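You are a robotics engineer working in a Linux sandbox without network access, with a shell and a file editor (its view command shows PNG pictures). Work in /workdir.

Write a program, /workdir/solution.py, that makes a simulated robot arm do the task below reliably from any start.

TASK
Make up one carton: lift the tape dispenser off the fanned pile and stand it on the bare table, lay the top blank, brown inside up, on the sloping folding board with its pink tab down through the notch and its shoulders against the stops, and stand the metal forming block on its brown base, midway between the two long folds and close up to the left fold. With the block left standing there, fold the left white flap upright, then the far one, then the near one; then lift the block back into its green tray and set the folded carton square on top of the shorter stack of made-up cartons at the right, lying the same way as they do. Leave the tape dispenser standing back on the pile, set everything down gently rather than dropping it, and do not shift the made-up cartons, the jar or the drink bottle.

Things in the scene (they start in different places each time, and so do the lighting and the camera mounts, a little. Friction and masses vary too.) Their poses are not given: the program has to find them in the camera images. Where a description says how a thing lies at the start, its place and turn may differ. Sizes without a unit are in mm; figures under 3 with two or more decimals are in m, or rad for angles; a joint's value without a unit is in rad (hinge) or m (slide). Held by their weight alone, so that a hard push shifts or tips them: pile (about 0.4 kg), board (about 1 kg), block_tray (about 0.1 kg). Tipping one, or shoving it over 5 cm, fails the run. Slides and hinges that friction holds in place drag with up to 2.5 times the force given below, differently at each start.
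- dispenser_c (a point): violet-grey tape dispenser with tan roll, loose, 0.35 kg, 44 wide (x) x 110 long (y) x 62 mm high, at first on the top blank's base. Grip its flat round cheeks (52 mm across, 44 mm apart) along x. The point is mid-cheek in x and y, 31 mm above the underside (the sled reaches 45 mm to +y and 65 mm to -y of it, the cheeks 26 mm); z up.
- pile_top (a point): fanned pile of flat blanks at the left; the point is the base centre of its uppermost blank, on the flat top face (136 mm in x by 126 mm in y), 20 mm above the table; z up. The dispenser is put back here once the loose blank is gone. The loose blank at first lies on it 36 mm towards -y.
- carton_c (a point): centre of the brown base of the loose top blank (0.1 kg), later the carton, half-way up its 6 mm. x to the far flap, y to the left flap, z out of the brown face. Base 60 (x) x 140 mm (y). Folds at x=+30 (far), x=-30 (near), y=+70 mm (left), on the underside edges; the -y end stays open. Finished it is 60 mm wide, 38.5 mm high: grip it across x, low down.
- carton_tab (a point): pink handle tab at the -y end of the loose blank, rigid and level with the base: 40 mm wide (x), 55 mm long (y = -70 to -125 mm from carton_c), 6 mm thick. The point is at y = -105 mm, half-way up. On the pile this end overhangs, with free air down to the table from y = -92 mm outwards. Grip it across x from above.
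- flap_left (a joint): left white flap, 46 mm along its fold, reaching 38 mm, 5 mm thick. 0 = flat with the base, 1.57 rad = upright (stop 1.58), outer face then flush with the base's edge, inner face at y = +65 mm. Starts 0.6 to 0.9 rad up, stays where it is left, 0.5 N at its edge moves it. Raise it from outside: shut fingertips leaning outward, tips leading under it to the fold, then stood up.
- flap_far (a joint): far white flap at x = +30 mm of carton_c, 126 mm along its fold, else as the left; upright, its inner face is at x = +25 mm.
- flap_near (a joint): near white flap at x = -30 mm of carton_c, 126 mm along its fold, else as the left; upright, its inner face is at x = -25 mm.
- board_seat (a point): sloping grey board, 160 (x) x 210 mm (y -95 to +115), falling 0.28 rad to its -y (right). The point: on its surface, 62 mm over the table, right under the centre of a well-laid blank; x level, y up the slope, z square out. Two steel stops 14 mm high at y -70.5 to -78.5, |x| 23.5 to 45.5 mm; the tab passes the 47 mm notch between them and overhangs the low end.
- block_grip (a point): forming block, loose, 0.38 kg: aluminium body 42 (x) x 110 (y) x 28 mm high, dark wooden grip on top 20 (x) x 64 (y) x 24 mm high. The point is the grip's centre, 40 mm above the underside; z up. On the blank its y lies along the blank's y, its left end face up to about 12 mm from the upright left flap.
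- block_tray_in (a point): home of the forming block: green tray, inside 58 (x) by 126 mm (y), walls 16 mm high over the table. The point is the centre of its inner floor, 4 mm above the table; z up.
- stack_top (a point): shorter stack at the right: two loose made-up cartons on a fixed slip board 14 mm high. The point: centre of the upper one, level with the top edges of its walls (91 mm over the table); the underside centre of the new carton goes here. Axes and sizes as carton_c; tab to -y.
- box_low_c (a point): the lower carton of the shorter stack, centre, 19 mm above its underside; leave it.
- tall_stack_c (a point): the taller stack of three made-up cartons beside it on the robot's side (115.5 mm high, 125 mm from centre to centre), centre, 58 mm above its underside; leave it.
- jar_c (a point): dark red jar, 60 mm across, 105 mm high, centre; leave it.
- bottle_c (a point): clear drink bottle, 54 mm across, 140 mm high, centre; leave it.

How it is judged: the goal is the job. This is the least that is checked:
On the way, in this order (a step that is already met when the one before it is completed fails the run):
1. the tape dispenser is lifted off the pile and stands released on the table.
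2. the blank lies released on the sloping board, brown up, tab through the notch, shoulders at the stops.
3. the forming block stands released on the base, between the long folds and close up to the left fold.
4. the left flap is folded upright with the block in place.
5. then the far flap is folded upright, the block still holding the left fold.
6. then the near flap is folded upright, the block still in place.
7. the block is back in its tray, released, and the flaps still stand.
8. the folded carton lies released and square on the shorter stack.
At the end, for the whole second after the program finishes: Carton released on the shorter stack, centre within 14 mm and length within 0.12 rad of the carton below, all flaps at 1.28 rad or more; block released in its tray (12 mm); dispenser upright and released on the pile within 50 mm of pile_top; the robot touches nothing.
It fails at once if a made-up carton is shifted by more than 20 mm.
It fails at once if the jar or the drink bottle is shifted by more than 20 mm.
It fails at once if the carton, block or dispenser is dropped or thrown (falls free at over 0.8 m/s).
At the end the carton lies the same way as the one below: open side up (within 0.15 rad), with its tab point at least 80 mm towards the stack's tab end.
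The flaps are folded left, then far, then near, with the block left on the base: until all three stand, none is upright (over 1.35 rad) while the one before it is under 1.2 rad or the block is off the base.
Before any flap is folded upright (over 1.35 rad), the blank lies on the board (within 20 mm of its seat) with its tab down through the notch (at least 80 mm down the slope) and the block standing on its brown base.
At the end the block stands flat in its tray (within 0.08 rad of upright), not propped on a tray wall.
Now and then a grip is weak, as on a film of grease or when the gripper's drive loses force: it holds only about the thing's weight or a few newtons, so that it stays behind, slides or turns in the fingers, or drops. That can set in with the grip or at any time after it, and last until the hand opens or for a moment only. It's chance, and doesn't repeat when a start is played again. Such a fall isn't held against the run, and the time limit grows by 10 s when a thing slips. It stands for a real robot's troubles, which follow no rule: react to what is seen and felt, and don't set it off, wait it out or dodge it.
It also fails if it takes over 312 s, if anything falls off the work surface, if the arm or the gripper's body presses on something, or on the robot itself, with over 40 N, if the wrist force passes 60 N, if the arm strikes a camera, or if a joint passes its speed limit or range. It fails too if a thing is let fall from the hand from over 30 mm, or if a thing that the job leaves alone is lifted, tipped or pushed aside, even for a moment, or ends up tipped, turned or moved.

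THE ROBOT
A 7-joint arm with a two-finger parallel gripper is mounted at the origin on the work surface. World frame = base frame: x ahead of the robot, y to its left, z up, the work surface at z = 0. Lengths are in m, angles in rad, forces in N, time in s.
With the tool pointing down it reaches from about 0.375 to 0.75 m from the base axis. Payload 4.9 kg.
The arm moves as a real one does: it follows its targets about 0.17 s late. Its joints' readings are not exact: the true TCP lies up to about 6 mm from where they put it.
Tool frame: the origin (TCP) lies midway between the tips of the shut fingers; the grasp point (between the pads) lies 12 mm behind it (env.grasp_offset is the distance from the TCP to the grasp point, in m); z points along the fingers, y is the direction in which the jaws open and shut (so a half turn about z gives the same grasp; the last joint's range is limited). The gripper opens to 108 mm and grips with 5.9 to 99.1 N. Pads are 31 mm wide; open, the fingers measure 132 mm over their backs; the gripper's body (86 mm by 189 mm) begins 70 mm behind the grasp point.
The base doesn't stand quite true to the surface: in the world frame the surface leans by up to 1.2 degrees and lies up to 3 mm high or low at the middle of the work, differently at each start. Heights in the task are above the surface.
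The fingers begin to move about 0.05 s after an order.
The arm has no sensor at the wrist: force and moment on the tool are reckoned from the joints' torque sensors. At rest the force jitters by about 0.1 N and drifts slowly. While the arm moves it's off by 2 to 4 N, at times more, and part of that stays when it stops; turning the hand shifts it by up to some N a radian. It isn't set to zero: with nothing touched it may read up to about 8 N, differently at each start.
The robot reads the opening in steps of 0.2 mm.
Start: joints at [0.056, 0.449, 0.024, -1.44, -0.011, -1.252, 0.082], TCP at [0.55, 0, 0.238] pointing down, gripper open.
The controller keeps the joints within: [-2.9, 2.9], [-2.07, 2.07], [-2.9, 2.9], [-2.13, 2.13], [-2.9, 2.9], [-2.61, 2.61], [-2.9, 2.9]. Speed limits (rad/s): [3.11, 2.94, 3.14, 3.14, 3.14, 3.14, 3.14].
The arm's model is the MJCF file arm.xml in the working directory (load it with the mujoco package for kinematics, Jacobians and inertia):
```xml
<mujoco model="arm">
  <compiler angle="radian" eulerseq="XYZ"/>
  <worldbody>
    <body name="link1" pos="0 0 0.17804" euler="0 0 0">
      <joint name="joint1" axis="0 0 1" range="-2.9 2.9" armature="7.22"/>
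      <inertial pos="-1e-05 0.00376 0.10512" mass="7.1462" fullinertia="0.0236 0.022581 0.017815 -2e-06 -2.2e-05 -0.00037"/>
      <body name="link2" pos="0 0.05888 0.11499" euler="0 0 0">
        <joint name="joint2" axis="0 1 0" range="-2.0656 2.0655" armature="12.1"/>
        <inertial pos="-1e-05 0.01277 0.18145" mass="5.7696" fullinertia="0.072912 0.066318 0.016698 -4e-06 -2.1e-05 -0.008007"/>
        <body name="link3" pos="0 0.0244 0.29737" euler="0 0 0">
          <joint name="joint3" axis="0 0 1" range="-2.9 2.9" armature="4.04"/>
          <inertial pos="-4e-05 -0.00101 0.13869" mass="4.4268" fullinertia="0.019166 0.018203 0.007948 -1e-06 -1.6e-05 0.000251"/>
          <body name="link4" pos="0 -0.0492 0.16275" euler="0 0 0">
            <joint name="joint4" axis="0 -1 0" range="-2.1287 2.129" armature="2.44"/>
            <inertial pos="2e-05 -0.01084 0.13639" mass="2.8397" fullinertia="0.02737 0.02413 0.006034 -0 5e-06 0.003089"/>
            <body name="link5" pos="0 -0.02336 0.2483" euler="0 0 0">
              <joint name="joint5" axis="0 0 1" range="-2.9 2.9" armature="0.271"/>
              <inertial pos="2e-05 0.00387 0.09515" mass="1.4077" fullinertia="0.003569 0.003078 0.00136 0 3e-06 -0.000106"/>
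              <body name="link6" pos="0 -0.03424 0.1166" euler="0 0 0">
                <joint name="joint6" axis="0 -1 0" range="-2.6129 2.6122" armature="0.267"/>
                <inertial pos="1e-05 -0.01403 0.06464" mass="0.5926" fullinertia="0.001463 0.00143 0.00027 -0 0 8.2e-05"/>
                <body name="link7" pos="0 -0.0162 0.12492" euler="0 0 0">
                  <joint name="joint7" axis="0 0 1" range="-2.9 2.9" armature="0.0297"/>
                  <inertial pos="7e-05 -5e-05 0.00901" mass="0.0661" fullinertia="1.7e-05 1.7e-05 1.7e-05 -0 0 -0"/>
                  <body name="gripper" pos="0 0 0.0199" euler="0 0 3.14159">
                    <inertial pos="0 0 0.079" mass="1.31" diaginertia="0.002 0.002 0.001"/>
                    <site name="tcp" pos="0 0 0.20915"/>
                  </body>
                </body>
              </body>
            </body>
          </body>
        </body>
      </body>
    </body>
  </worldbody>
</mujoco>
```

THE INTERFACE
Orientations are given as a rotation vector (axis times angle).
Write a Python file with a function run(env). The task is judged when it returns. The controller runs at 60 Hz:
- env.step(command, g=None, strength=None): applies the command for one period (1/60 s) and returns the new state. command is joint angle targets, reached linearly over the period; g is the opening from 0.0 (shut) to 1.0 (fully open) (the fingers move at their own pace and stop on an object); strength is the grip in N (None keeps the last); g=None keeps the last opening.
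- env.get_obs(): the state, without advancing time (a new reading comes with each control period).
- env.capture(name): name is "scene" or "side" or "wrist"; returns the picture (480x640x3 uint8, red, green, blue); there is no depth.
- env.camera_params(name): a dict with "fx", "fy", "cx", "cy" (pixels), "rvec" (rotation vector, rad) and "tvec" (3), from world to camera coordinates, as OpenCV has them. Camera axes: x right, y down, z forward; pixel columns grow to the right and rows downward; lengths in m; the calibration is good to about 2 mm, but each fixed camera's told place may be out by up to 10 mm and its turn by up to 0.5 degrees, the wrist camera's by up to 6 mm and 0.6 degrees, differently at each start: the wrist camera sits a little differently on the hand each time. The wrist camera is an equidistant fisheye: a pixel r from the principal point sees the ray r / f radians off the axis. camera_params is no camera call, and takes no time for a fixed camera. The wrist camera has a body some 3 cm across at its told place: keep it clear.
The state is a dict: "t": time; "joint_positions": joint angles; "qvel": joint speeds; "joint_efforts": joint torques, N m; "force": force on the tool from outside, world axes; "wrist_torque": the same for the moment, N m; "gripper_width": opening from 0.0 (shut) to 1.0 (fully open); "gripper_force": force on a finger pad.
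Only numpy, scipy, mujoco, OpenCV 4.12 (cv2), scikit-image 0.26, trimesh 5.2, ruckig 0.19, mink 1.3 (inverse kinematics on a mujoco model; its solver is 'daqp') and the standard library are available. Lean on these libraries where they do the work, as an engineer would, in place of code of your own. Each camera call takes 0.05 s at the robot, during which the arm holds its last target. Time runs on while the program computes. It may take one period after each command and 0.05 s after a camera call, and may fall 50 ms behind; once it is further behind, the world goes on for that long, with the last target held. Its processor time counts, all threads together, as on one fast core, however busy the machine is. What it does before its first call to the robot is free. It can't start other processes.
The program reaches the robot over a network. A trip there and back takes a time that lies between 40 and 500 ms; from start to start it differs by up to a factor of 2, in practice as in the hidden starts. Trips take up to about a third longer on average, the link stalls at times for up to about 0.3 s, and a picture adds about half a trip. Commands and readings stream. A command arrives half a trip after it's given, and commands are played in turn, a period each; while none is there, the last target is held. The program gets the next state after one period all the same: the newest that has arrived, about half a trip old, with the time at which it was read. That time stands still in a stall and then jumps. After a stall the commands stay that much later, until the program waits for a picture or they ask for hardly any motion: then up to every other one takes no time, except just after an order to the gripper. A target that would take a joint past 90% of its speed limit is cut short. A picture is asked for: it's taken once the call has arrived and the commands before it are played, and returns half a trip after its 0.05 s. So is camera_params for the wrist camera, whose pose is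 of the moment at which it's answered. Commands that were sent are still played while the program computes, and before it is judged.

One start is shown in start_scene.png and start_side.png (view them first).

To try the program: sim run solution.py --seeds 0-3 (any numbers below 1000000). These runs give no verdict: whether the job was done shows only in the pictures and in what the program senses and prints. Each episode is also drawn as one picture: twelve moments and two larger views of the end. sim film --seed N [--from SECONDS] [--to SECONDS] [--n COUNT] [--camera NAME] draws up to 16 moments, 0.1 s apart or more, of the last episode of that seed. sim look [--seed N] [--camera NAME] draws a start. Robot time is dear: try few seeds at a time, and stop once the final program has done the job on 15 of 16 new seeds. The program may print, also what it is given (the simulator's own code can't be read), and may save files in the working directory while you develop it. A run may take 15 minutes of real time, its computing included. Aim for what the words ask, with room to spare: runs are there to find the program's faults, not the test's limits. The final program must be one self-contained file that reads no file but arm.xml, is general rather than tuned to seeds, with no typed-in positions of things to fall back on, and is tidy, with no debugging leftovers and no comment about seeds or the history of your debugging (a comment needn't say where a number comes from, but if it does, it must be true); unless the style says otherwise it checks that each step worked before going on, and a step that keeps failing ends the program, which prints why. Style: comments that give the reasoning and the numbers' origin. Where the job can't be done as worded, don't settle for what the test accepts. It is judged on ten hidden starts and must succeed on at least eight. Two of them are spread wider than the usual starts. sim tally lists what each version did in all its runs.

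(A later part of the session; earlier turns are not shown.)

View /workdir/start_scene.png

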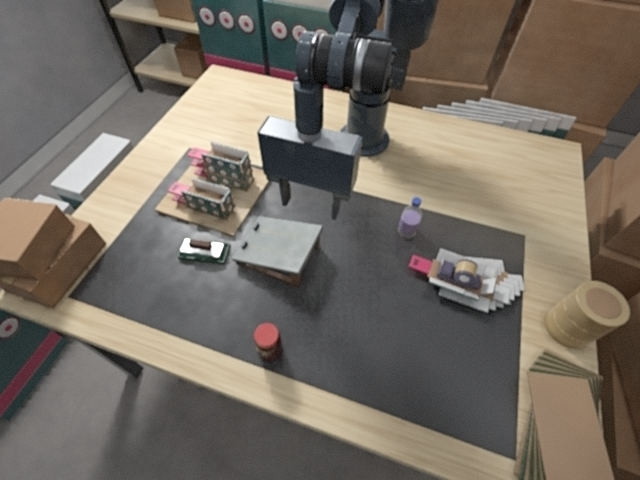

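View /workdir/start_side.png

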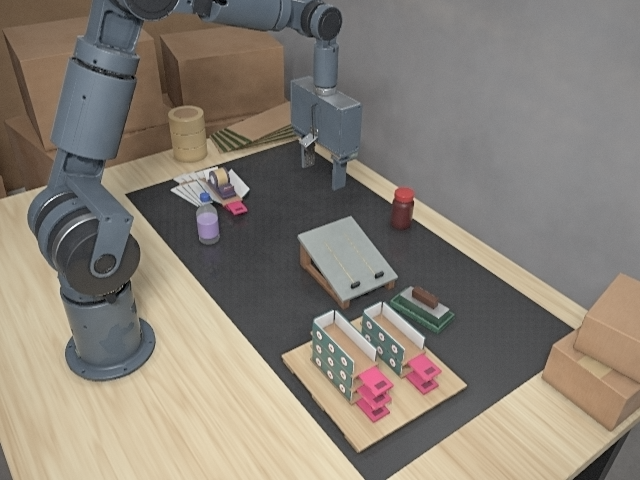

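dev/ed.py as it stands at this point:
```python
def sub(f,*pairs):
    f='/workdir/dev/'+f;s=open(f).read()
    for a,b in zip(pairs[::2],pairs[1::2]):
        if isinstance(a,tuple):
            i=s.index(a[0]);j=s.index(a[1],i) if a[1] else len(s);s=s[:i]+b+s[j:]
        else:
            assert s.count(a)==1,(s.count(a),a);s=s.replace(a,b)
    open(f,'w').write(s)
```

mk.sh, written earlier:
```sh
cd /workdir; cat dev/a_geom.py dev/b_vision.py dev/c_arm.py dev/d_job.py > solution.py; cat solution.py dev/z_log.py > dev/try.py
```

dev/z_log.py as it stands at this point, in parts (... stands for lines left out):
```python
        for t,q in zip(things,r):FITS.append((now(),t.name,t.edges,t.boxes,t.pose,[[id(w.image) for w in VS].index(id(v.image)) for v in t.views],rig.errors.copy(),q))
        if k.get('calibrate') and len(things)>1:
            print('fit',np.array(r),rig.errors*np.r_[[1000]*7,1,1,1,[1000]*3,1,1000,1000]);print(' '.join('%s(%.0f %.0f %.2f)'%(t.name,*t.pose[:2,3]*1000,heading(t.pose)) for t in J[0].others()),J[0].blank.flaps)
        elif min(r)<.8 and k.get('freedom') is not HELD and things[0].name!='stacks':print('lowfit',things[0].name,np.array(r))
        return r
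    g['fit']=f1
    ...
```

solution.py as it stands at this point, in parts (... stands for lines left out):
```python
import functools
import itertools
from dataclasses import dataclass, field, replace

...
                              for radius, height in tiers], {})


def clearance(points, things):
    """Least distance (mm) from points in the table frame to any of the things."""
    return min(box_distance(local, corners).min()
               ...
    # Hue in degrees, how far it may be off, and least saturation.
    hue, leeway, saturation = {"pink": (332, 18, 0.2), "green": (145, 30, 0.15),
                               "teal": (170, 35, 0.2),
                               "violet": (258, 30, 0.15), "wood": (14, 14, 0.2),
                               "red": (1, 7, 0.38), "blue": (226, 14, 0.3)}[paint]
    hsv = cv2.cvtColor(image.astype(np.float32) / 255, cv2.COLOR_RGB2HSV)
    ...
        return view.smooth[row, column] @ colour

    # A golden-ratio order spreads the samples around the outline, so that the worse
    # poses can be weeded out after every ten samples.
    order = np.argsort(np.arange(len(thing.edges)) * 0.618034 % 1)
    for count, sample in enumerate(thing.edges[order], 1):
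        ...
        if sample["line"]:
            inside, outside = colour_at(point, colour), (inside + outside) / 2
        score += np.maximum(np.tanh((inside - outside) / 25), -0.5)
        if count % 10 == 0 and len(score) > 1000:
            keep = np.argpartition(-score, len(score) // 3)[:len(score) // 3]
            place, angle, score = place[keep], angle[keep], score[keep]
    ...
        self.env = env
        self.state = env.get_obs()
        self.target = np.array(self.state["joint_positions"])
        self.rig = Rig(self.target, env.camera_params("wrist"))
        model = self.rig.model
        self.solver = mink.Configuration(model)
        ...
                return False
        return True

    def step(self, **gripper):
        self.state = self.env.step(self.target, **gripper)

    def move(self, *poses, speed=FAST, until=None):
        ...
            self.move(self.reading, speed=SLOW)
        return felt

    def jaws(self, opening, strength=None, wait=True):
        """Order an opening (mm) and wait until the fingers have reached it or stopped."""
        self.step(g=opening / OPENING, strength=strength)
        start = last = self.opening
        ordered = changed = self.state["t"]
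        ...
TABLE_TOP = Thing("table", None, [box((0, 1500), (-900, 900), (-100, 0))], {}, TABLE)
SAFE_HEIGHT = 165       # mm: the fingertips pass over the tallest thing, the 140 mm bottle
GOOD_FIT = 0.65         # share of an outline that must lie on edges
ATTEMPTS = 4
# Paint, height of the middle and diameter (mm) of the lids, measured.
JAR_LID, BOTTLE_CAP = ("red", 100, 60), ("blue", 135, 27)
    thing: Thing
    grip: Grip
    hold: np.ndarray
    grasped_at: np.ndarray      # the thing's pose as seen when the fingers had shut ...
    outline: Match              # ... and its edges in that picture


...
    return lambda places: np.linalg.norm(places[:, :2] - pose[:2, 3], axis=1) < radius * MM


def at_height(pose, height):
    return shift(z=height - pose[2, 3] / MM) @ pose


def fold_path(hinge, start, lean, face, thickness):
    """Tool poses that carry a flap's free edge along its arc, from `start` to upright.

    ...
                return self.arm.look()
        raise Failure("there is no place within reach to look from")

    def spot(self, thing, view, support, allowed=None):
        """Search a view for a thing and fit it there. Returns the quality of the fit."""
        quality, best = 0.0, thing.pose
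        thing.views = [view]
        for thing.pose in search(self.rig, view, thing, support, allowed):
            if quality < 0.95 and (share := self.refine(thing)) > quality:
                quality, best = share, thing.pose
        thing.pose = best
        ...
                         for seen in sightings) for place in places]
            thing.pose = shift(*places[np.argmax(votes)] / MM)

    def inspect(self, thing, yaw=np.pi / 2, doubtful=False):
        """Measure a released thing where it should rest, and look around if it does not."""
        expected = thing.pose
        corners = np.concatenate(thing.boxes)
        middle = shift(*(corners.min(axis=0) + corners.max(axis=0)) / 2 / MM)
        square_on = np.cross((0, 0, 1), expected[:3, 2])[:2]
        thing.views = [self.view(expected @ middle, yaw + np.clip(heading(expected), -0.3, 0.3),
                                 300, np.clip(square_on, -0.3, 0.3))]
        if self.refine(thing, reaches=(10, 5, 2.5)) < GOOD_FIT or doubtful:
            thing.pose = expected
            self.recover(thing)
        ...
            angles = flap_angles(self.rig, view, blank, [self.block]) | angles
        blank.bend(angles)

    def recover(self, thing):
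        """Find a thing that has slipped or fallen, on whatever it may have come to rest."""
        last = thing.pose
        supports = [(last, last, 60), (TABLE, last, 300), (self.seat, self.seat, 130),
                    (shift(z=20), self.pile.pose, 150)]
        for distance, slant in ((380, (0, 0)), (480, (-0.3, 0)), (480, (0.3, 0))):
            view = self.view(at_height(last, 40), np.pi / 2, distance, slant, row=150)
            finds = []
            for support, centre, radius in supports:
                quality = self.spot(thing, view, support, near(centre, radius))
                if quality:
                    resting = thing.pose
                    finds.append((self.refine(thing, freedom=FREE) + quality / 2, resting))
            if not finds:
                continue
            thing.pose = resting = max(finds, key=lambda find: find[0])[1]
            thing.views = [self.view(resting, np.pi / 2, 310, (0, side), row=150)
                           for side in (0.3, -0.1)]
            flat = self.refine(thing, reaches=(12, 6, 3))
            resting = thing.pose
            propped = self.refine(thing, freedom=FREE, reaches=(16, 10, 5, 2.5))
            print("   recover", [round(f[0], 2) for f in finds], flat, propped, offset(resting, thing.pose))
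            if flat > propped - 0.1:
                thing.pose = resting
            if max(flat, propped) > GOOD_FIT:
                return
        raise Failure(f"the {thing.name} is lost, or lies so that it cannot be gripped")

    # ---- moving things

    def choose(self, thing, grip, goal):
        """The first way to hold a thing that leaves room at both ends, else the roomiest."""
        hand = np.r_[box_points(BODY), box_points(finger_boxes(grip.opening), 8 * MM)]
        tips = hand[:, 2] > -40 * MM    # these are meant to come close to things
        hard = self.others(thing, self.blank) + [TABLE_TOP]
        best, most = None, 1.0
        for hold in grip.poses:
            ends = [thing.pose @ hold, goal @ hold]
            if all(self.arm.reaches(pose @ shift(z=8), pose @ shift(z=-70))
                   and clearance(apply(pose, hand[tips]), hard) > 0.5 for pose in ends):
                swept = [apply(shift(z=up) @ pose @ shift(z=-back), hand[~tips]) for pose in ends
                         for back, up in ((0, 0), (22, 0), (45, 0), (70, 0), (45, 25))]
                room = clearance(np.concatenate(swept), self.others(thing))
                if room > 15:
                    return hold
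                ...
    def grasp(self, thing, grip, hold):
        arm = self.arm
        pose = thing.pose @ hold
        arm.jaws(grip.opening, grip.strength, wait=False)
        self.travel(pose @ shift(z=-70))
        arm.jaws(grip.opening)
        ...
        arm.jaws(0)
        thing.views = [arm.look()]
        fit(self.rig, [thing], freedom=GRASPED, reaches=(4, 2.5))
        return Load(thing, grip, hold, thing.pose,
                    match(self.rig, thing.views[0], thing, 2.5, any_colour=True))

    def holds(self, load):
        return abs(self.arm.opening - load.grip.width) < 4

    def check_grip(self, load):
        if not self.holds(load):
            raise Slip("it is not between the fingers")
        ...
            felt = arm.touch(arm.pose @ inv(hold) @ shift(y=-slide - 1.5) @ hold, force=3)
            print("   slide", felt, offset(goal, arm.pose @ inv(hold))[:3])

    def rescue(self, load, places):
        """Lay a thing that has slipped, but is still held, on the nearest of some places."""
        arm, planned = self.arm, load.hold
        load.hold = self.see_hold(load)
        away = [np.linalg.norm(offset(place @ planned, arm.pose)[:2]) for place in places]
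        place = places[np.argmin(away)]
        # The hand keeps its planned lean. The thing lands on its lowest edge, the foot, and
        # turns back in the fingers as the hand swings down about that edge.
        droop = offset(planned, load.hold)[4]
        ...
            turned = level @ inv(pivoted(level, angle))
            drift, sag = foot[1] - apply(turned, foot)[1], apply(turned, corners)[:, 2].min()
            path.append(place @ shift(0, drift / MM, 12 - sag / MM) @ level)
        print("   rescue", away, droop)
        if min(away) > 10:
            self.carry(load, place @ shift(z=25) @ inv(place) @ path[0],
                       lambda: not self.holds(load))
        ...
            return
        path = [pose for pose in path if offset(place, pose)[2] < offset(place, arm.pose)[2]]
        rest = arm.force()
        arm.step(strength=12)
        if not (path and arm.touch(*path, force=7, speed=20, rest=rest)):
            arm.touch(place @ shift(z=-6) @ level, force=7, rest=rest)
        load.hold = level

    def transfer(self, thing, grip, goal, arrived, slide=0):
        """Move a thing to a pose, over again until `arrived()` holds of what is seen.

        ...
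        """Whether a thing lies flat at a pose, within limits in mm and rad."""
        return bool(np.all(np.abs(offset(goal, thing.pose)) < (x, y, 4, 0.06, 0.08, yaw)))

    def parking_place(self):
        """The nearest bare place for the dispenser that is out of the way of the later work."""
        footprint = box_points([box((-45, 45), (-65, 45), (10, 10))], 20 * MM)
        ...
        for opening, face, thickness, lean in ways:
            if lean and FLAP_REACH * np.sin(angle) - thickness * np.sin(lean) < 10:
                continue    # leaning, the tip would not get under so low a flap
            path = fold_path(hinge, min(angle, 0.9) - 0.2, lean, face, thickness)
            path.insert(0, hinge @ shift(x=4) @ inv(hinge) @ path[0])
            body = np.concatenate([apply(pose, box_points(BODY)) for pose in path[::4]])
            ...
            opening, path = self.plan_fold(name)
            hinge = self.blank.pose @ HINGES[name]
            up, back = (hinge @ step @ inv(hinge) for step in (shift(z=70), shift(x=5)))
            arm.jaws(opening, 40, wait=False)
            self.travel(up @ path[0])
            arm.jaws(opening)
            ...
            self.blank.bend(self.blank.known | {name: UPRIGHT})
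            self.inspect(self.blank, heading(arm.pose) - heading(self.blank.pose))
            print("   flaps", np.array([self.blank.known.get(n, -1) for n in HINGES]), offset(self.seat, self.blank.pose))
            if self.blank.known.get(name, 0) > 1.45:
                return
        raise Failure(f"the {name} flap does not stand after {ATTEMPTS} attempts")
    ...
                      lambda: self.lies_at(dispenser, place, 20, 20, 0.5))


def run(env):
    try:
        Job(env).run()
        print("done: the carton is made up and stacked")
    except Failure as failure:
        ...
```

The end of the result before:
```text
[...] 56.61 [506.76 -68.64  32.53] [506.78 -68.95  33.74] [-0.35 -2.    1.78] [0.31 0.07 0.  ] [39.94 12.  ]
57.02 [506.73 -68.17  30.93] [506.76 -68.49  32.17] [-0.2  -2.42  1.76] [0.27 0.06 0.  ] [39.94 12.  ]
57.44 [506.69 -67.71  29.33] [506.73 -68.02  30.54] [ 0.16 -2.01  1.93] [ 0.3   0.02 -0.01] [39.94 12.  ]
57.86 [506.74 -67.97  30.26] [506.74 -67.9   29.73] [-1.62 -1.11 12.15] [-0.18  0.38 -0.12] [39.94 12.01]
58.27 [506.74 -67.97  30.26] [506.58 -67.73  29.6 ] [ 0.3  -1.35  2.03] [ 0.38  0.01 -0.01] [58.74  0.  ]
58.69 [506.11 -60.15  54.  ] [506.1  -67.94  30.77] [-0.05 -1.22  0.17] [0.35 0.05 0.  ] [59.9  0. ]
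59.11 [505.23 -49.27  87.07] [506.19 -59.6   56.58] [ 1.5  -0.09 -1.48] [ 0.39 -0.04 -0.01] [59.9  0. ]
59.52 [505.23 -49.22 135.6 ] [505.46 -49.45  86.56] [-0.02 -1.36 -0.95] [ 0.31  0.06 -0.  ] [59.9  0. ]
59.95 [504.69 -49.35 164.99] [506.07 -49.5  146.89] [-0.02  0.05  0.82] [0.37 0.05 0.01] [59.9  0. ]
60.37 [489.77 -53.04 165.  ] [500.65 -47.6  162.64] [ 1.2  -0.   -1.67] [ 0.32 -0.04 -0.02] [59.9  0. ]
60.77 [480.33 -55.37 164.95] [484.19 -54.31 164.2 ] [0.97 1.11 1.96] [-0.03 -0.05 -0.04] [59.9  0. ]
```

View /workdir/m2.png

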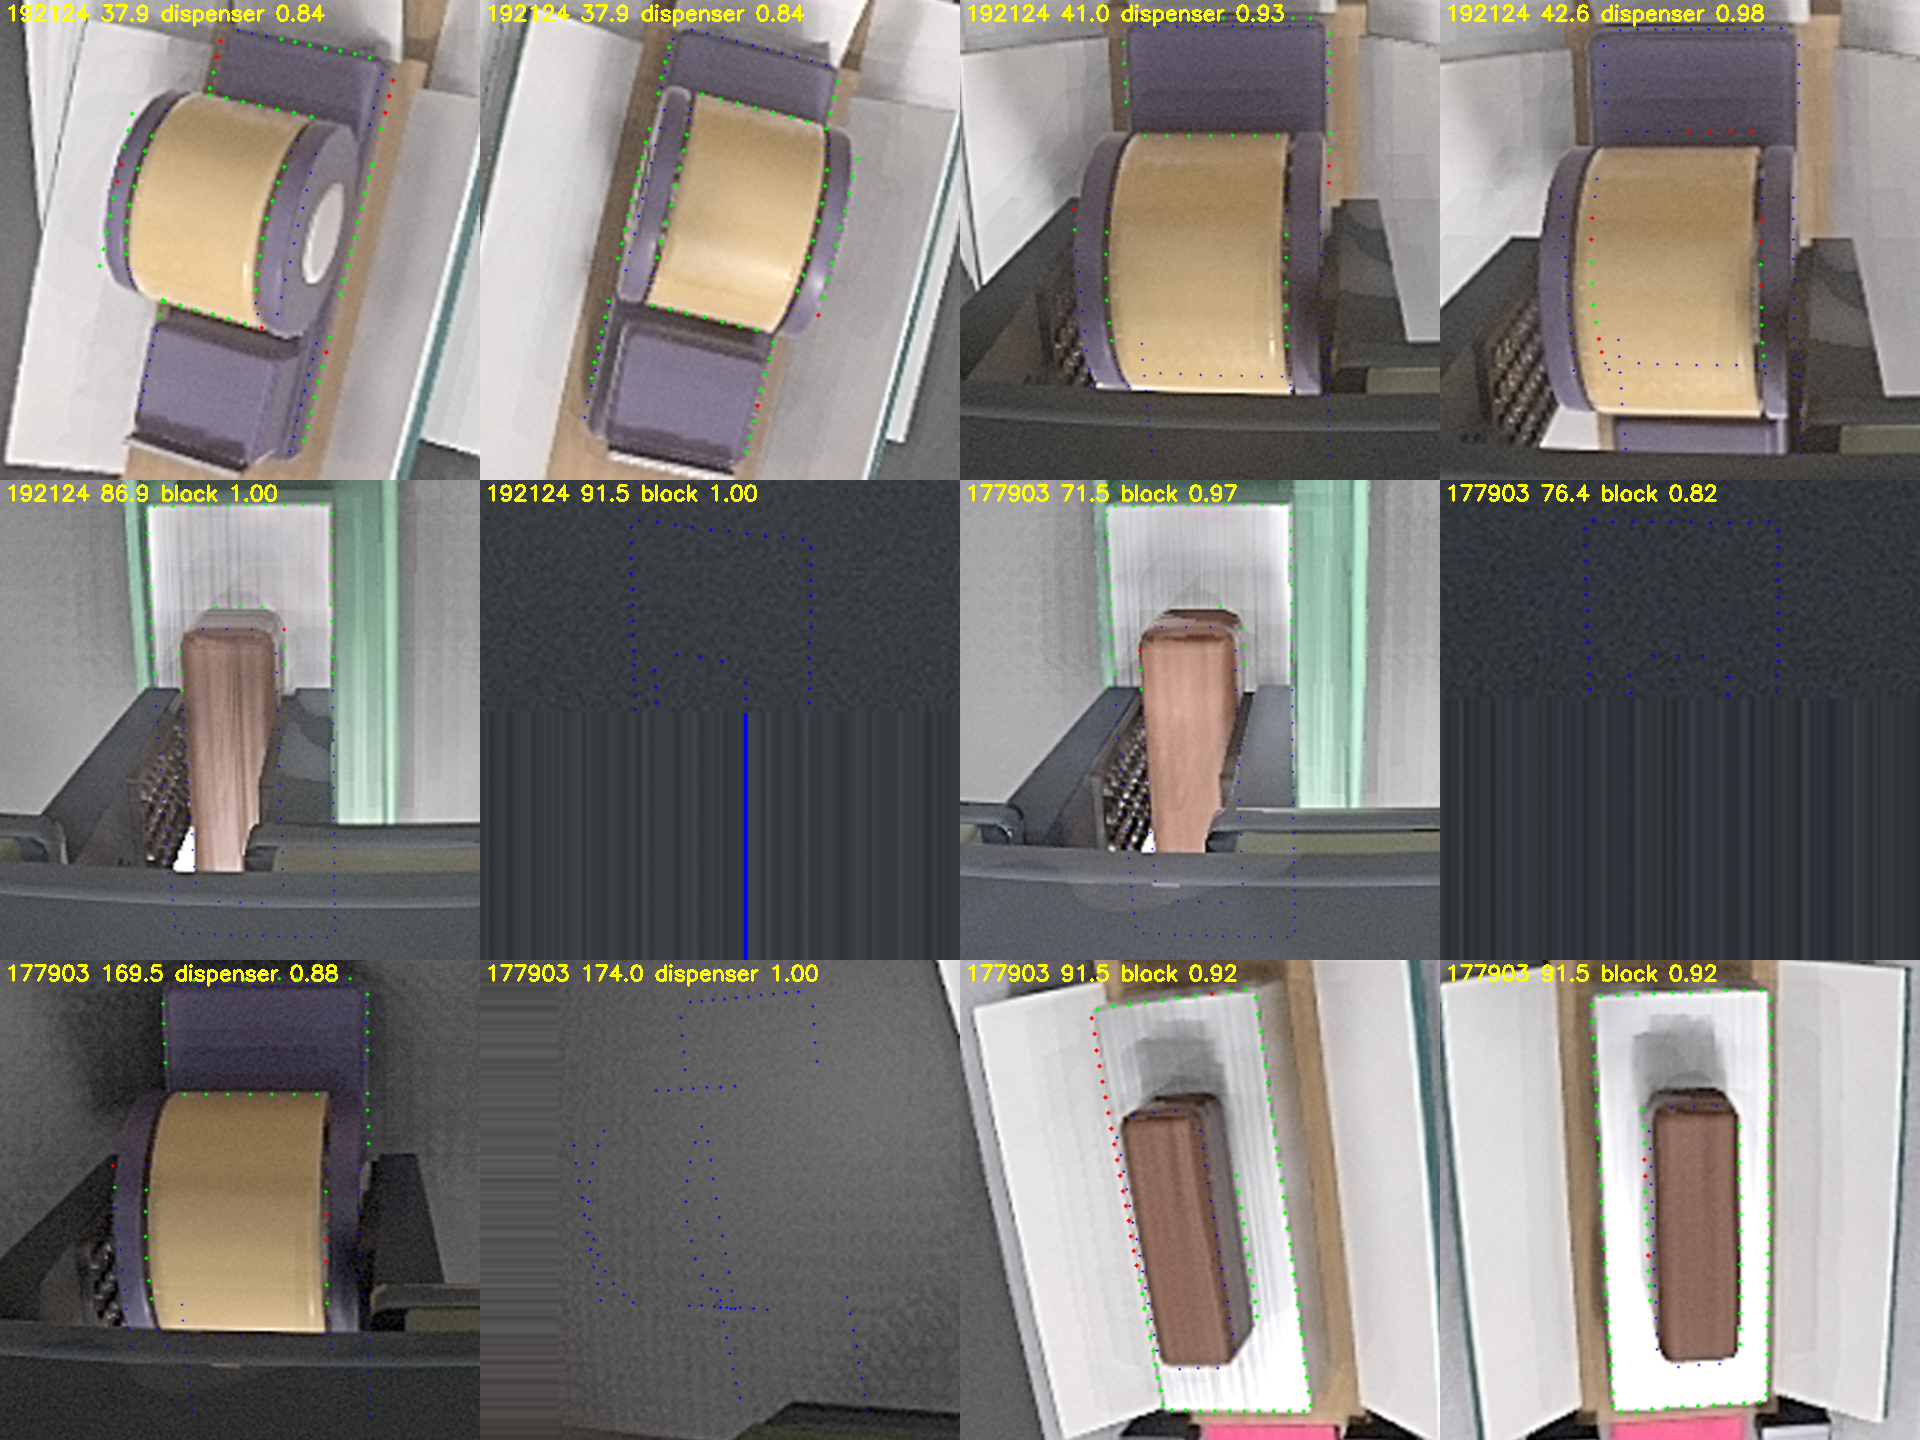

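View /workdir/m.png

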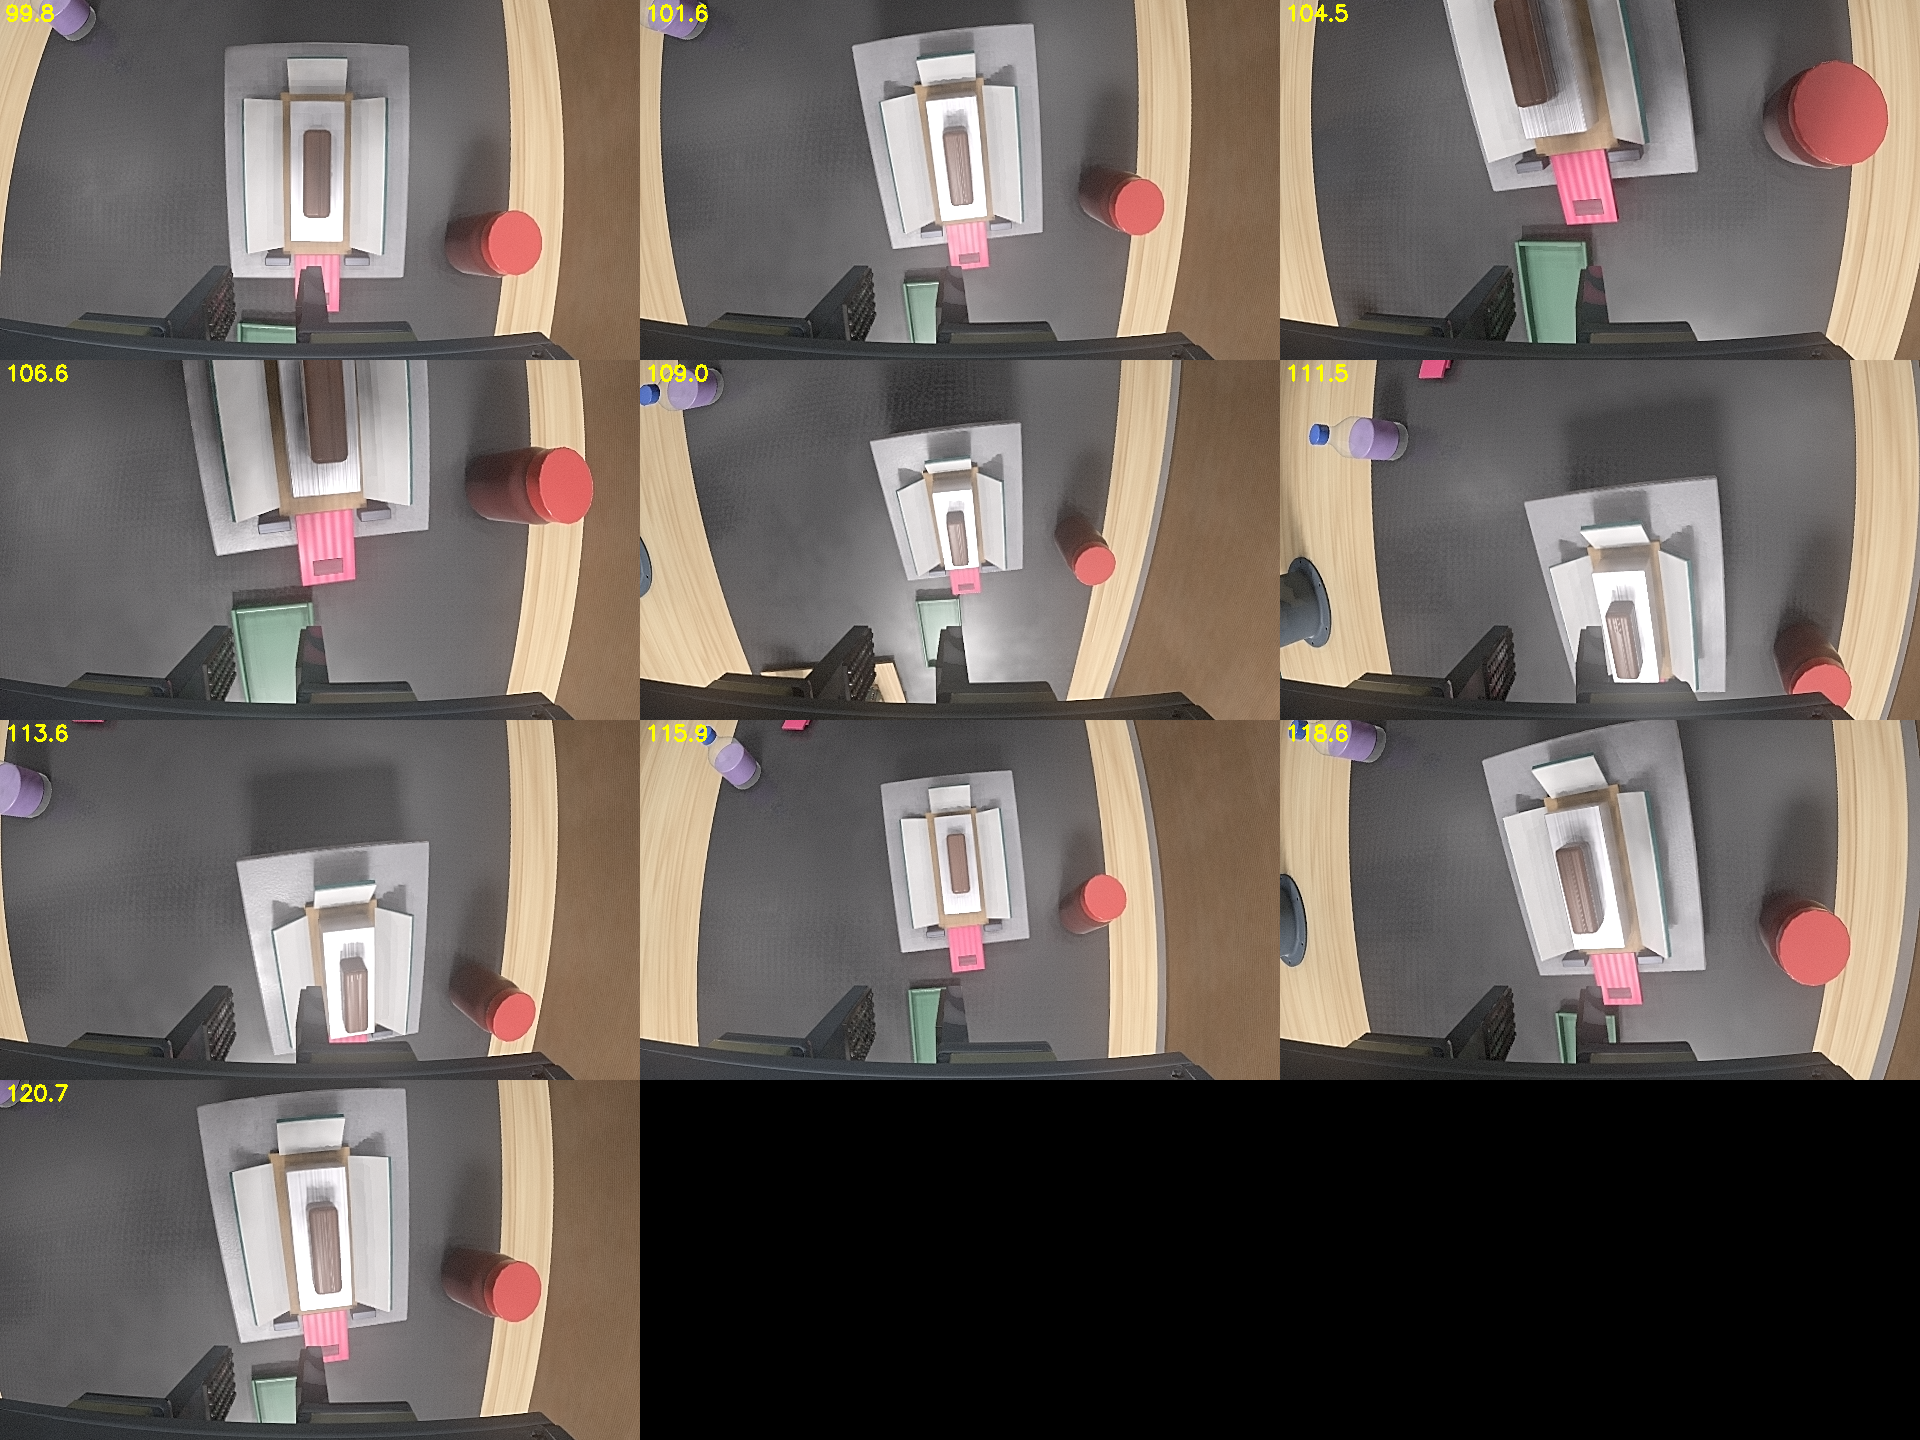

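```bash
cd /workdir/dev; python - <<'E'
from ed import sub
sub('b_vision.py','"wood": (14, 14, 0.2)','"wood": (13, 10, 0.2)','if count % 10 == 0 and len(score) > 1000','if count % 15 == 0 and len(score) > 3000','after every ten samples','after every 15 samples')
sub('d_job.py',('def fold_path','class Job'),'''def arch(start, end, height):
    """Poses up from one pose, across at a height (mm) and down to another, corners rounded."""
    tops = at_height(start, height), at_height(end, height)
    span = np.linalg.norm(offset(*tops)[:3]) + 1e-6
    halves = []
    for foot, top, across in ((start, tops[0], tops[1]), (end, tops[1], tops[0])):
        below = at_height(foot, max(foot[2, 3] / MM, height - 25))
        beside = blend(top, across, min(0.4, 25 / span))
        halves.append([blend(blend(below, top, share), blend(top, beside, share), share)
                       for share in np.linspace(0.2, 1, 5)])
    middle = [blend(halves[0][-1], halves[1][-1], share) for share in np.linspace(0.1, 0.9, 9)]
    return halves[0] + middle + halves[1][::-1] + [end]


def fold_path(hinge, start, lean, face, thickness):
    """Tool poses that carry a flap's free edge along its arc, from the angle `start` to upright.

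    `face` is the tool's pose as seen from the lower edge of the finger face that pushes.
    That face leans outward at first, its tip under the flap, and stands up along with it.
    As it follows the arc nothing has to slide, so friction cannot jam the flap.
    """
    def lead_at(angle, leaning):
        """How far the tip may lead the flap's edge with its heel 2.5 mm above the board."""
        return (FLAP_REACH * np.sin(angle) - 2.5 - thickness * np.sin(leaning)) / np.cos(leaning)

    poses = []
    for angle in np.linspace(max(start - 0.2, 0), UPRIGHT, 14):
        leaning = lean * np.clip((1.45 - angle) / 0.9, 0, 1)
        lead = min(14, lead_at(start, lean), lead_at(angle, leaning))
        poses.append(hinge @ shift(FLAP_REACH * np.cos(angle), 0, FLAP_REACH * np.sin(angle))
                     @ turn(y=leaning) @ shift(z=-lead) @ face)
    return poses


''',
'def spot(self, thing, view, support, allowed=None):','def spot(self, thing, view, support, allowed, **options):','(share := self.refine(thing))','(share := self.refine(thing, **options))',
'def inspect(self, thing, yaw=np.pi / 2, doubtful=False):','def inspect(self, thing, yaw=np.pi / 2, least=0.75):','< GOOD_FIT or doubtful:','< least:',
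('    def recover','    # ---- moving things'),'''    def recover(self, thing):
        """Find a thing that has slipped or fallen, on whatever it may have come to rest."""
        last = thing.pose
        supports = [(last, last, 60), (TABLE, last, 300), (self.seat, self.seat, 130),
                    (self.pile.pose, self.pile.pose, 150)]
        self.arm.jaws(OPENING, wait=False)      # which gets the fingers out of the picture
        for distance, slant in ((400, (0.1, 0)), (480, (-0.3, 0)), (480, (0.3, 0.2))):
            view = self.view(at_height(last, 40), np.pi / 2, distance, slant)
            finds = []
            for support, centre, radius in supports:
                quality = self.spot(thing, view, support, near(centre, radius), freedom=FREE)
                sunk_in = clearance(apply(thing.pose, np.array([[0, 0, 20 * MM]])),
                                    [self.stacks, self.board, TABLE_TOP]) < 0
                # A fit inside the stacks is one of the made-up cartons.
                if quality > 0.4 and not sunk_in:
                    finds.append((quality, thing.pose))
            if not finds:
                continue
            # Views from both sides give its height and slant, should it be propped up.
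            thing.pose = max(finds, key=lambda find: find[0])[1]
            thing.views = [view]
            for side in (-0.15, 0.3):
                thing.views.append(self.view(middle_of(thing), np.pi / 2, 320, (0.1, side)))
                quality = self.refine(thing, freedom=FREE, reaches=(16, 10, 5, 2.5))
            print("   recover", [round(f[0], 2) for f in finds], quality, offset(TABLE, thing.pose))
            if quality > 0.6:
                self.bed_down(thing)
                return
        raise Failure(f"the {thing.name} is lost, or lies so that it cannot be gripped")

    def bed_down(self, thing):
        """A thing seen to lie all but flat on a known surface is fitted as lying on it."""
        surfaces = [TABLE, self.tray.pose @ shift(z=4), self.pile.pose, self.seat,
                    self.stack.pose @ STACK_TOP, self.blank.pose @ shift(z=6)]
        gaps = [np.abs(offset(surface, thing.pose)[2:5] / (3.5, 0.04, 0.05)).max()
                for surface in surfaces]
        if min(gaps) < 1:
            surface = surfaces[np.argmin(gaps)]
            x, y, *_, yaw = offset(surface, thing.pose)
            thing.pose = surface @ shift(x, y) @ turn(z=yaw)
            self.refine(thing, reaches=(4, 2.5))

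''','def at_height(','''def middle_of(thing):
    corners = np.concatenate(thing.boxes)
    return thing.pose @ shift(*(corners.min(axis=0) + corners.max(axis=0)) / 2 / MM)


def at_height(''',('        corners = np.concatenate(thing.boxes)\n        middle','        square_on'),'','expected @ middle,','middle_of(thing),',
'''    grasped_at: np.ndarray      # the thing's pose as seen when the fingers had shut ...
    outline: Match              # ... and its edges in that picture''','''    view: View                  # taken when the fingers had shut ...
    grasped_at: np.ndarray      # ... with the thing at this pose''',
('        return Load(thing','    def holds'),'        return Load(thing, grip, hold, thing.views[0], thing.pose)\n\n',
('    def check_grip','    def rescue'),'''    def weak(self, load):
        return self.arm.state["gripper_force"] < 0.75 * load.grip.strength

    def check_grip(self, load):
        """While the thing can still go straight back, any doubt is a reason to grip anew."""
        if not self.holds(load):
            raise Slip("it is not between the fingers")
        if self.weak(load):
            raise Slip("the fingers have lost force")

    def keep_grip(self, load):
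        """Under way there is nowhere to put the thing: if the grip fades, squeeze and go on."""
        if not self.holds(load):
            raise Slip("it has fallen from the fingers")
        if self.weak(load):
            self.arm.strength = 2 * load.grip.strength

    def see_hold(self, load):
        """How the thing sits in the fingers now: `load.hold` itself if nothing has changed."""
        thing, rig = load.thing, self.rig
        # Thing and camera move together, so the picture is read as if taken at the grasp.
        view = replace(load.view, image=self.arm.look().image)
        tool = rig.tool(view.joints)
        thing.pose = load.grasped_at
        still = stillness(*(match(rig, shot, thing, 2.5, any_colour=True)
                            for shot in (load.view, view)))
        # Light and background change on the way, which alone can cost 40% of the edges.
        if still > 0.6:
            return load.hold

        def fitted(shot, angle, slid):
            thing.pose = tool @ inv(pivoted(inv(load.grasped_at) @ tool, angle) @ shift(z=-slid))
            thing.views = [shot]
            return fit(rig, [thing], freedom=HELD, reaches=(12, 6, 3))[0], thing.pose

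        fits = []
        for guess in itertools.product((0, 0.25, -0.25, 0.5, -0.5, 0.8, -0.8, 1.1, -1.1), (0, 8)):
            fits.append(fitted(view, *guess))
            if fits[-1][0] > 0.8:
                break
        quality, pose = max(fits, key=lambda found: found[0])
        # Half a thing in one picture fits with a bias of some mm; the first picture has it too.
        bias = inv(load.grasped_at) @ fitted(load.view, 0, 0)[1]
        holds = [inv(pose) @ load.grasped_at @ load.hold]
        holds.append(bias @ holds[0])
        changes = [np.abs(offset(load.hold, hold)[::2] / (4, 4, 0.06)).max() for hold in holds]
        print("   hold", thing.name, round(still, 2), round(quality, 2), *[offset(load.hold, hold)[::2] for hold in holds])
        if quality < 0.5:
            return load.hold.copy()     # it has moved, but there is no telling how
        return holds[np.argmin(changes)] if min(changes) > 1 else load.hold

    def carry(self, load, goal, until):
        """Take a held thing to a tool pose, as low as what lies between allows."""
        here, others = self.arm.pose, self.others(load.thing)
        points = np.r_[apply(inv(load.hold), box_points(load.thing.boxes, 20 * MM)),
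                       box_points(finger_boxes(load.grip.width) + BODY, 25 * MM)]

        def room(poses):
            return clearance(np.concatenate([apply(pose, points) for pose in poses]), others)

        wanted = min(15, room([here, goal]) - 1)
        for extra in range(0, 200, 10):
            path = arch(here, goal, max(here[2, 3], goal[2, 3]) / MM + extra)
            if room(path) > wanted:
                break
        self.arm.move(*path, speed=CARRY, until=until)

    def deliver(self, load, goal, slide):
        """Lift a gripped thing, take it to a pose and lower it until it is felt to rest."""
        arm, hold, grasp = self.arm, load.hold, self.arm.pose
        self.check_grip(load)
        arm.move(grasp @ shift(z=-15), speed=SLOW, until=lambda: self.check_grip(load))
        if self.see_hold(load) is not hold:
            raise Slip("it has moved in the fingers")
        self.check_grip(load)

        # Back out the way the hand came in, until the thing is clear of flaps and stops.
        arm.move(grasp @ shift(z=-42), speed=CARRY, until=lambda: self.check_grip(load))
        self.carry(load, goal @ shift(0, slide, 26) @ hold, lambda: self.keep_grip(load))
        moved_since = self.see_hold(load) is not hold
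        self.keep_grip(load)
        if moved_since:
            raise Slip("it has moved in the fingers")

        arm.move(goal @ shift(0, slide, 4) @ hold, speed=SLOW)
        felt = arm.touch(goal @ shift(0, slide, -5) @ hold)
        print("   touch", felt, offset(goal, arm.pose @ inv(hold))[:3])
        if slide:
            # Lifted by a millimetre, it meets the stops and no friction on the way.
            arm.move(arm.pose @ inv(hold) @ shift(z=1.2) @ hold, speed=SLOW)
            arm.touch(arm.pose @ inv(hold) @ shift(y=-slide - 1.5) @ hold, force=3)

''','''        """Lay a thing that has slipped, but is still held, on the nearest of some places."""''','''        """Lay a thing that has slipped, but is still held, down at a place."""''','def rescue(self, load, places)','def rescue(self, load, place)',
('        away = [np','        # The hand keeps'),'','print("   rescue", away, droop)','print("   rescue", droop)','if min(away) > 10:','if np.linalg.norm(offset(path[0], arm.pose)[:2]) > 25:',
'arm.step(strength=12)','arm.strength = 12     # lets it turn between the pads','        load.hold = level\n','',
('    def transfer','    def parking_place'),'''    def transfer(self, thing, grip, base, place, limits, slide=0):
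        """Move a thing to a place in the frame of `base`, over again until it is seen there.

        `limits` are as for lies_at(). With `slide`, the thing touches down that many mm
        towards +y and is then drawn into place.
        """
        arm = self.arm
        for _ in range(ATTEMPTS):
            origin, goal = thing.pose, base.pose @ place
            load = self.grasp(thing, grip, self.choose(thing, grip, goal))
            slipped, expected = False, goal
            try:
                self.deliver(load, goal, slide)
            except Slip as slip:
                print(f"the {thing.name} slipped: {slip}")
                slipped, now = True, arm.reading @ inv(load.hold)
                expected = min(origin, goal @ shift(y=slide),
                               key=lambda pose: np.linalg.norm(offset(pose, now)[:2]))
                if self.holds(load):
                    self.rescue(load, expected)
                elif np.linalg.norm(offset(expected, now)[:2]) > 30:
                    expected = shift(*now[:2, 3] / MM) @ turn(z=heading(now))
            thing.pose = expected
            arm.jaws(grip.opening)
            arm.move(arm.pose @ shift(z=-60), speed=2 * SLOW)
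            self.inspect(thing, least=0.85 if slipped else 0.75)
            print("   placed", thing.name, offset(goal, thing.pose))
            if base in (self.board, self.blank, self.tray) and not lies_at(thing, expected, 8, 8, 0.1):
                self.inspect(base, least=0.5)       # a fall may have knocked it aside
            if lies_at(thing, base.pose @ place, *limits):
                return
        raise Failure(f"the {thing.name} is not in place after {ATTEMPTS} attempts")

''','def middle_of','''def lies_at(thing, pose, x, y, yaw):
    """Whether a thing lies flat at a pose, within limits in mm and rad."""
    return bool(np.all(np.abs(offset(pose, thing.pose)) < (x, y, 4, 0.06, 0.08, yaw)))


def middle_of''','min(angle, 0.9) - 0.2, lean','min(angle, 1.1), lean',
('            if self.blank.known.get(name, 0) > 1.45','\n\ndef run(env)'),'''            if self.stands(name):
                return
        raise Failure(f"the {name} flap does not stand after {ATTEMPTS} attempts")

    def stands(self, name):
        # 1.45 rad leaves the flap's edge within 5 mm of dead upright.
        return self.blank.known.get(name, 0) > 1.45

    # ---- the whole

    def run(self):
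        dispenser, blank, block = self.dispenser, self.blank, self.block
        self.survey()
        self.transfer(dispenser, DISPENSER_GRIP, TABLE_TOP, self.parking_place(), (20, 20, 0.4))
        # The stops begin 0.5 mm below a centred blank; the notch leaves the tab 3.5 mm a side.
        self.transfer(blank, TAB_GRIP, self.board, SEAT @ shift(y=-0.5), (3.5, 2, 0.04), slide=3)

        # 5 mm from the left flap once that is upright, and 4 mm from each of the others.
        on_base = shift(0, 5, 6)
        self.transfer(block, BLOCK_GRIP, blank, on_base, (2, 4, 0.03))
        for name in ("left", "far", "near"):
            self.fold(name)
            block.views = blank.views[-1:]
            if self.refine(block) < GOOD_FIT:
                self.inspect(block)
            if not lies_at(block, blank.pose @ on_base, 5, 7, 0.1):
                raise Failure(f"the block has shifted while the {name} flap was folded")
        self.inspect(block)
        self.transfer(block, BLOCK_GRIP, self.tray, shift(z=4), (8, 8, 0.15))

        self.inspect(blank)
        for name in HINGES:
            if not self.stands(name):
                self.fold(name)
        # The carton rests on the 5 mm walls of the one below.
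        self.transfer(blank, CARTON_GRIP, self.stack, STACK_TOP, (4, 7, 0.06))
        if min(blank.flaps.values()) < 1.35:
            raise Failure("a flap was bent open on the way to the stack")

        self.inspect(dispenser)
        self.transfer(dispenser, DISPENSER_GRIP, self.pile, shift(y=5), (20, 20, 0.5))
''','ATTEMPTS = 4','ATTEMPTS = 5','arm.jaws(grip.opening, grip.strength, wait=False)','arm.strength = grip.strength\n        arm.jaws(grip.opening, wait=False)','arm.jaws(opening, 40, wait=False)','arm.jaws(opening, wait=False)')
sub('c_arm.py','''    def step(self, **gripper):
        self.state = self.env.step(self.target, **gripper)''','''    def step(self, opening=None):
        self.state = self.env.step(self.target, opening, self.strength)''','opening, strength=None, wait','opening, wait','self.step(g=opening / OPENING, strength=strength)','self.step(opening / OPENING)',
'        self.rig = Rig(','        self.strength = 25      # N, the grip that goes out with each command\n        self.rig = Rig(')
sub('a_geom.py','import functools\n','',('def clearance','\n\n\n'),'''def clearance(points, things, enough=80):
    """Least distance (mm) from points in the table frame to any of the things, up to `enough`."""
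    least = enough * MM
    for thing in things:
        local, corners = apply(inv(thing.pose), points), np.concatenate(thing.boxes)
        local = local[box_distance(local, (corners.min(axis=0), corners.max(axis=0))) < least]
        for corners in thing.boxes:
            least = box_distance(local, corners).min(initial=least)
    return least / MM''')
sub('z_log.py',"k.get('freedom') is not HELD and","sys._getframe(2).f_code.co_name!='spot' and k.get('freedom') is not HELD and")
E
cd ..; sh dev/mk.sh; grep -n "order to the gripper" /dev/null; sed -n '/    def rescue/,/    def transfer/p' solution.py
```

```text
UNDEFINED side
ATTR? SPREAD
long 1292
long 1305
    def rescue(self, load, place):
        """Lay a thing that has slipped, but is still held, down at a place."""
        arm, planned = self.arm, load.hold
        load.hold = self.see_hold(load)
        # The hand keeps its planned lean. The thing lands on its lowest edge, the foot, and
        # turns back in the fingers as the hand swings down about that edge.
        droop = offset(planned, load.hold)[4]
        level = pivoted(load.hold, -droop)
        corners = box_points(load.thing.boxes, 1.0)
        foot = corners[np.argmin(apply(level @ inv(load.hold), corners)[:, 2])]
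        path = []
        for angle in np.linspace(droop, 0, 8):
            turned = level @ inv(pivoted(level, angle))
            drift, sag = foot[1] - apply(turned, foot)[1], apply(turned, corners)[:, 2].min()
            path.append(place @ shift(0, drift / MM, 12 - sag / MM) @ level)
        print("   rescue", droop)
        if np.linalg.norm(offset(path[0], arm.pose)[:2]) > 25:
            self.carry(load, place @ shift(z=25) @ inv(place) @ path[0],
                       lambda: not self.holds(load))
        if not self.holds(load):
            return
        path = [pose for pose in path if offset(place, pose)[2] < offset(place, arm.pose)[2]]
        rest = arm.force()
        arm.strength = 12     # lets it turn between the pads
        if not (path and arm.touch(*path, force=7, speed=20, rest=rest)):
            arm.touch(place @ shift(z=-6) @ level, force=7, rest=rest)

    def transfer(self, thing, grip, base, place, limits, slide=0):
```

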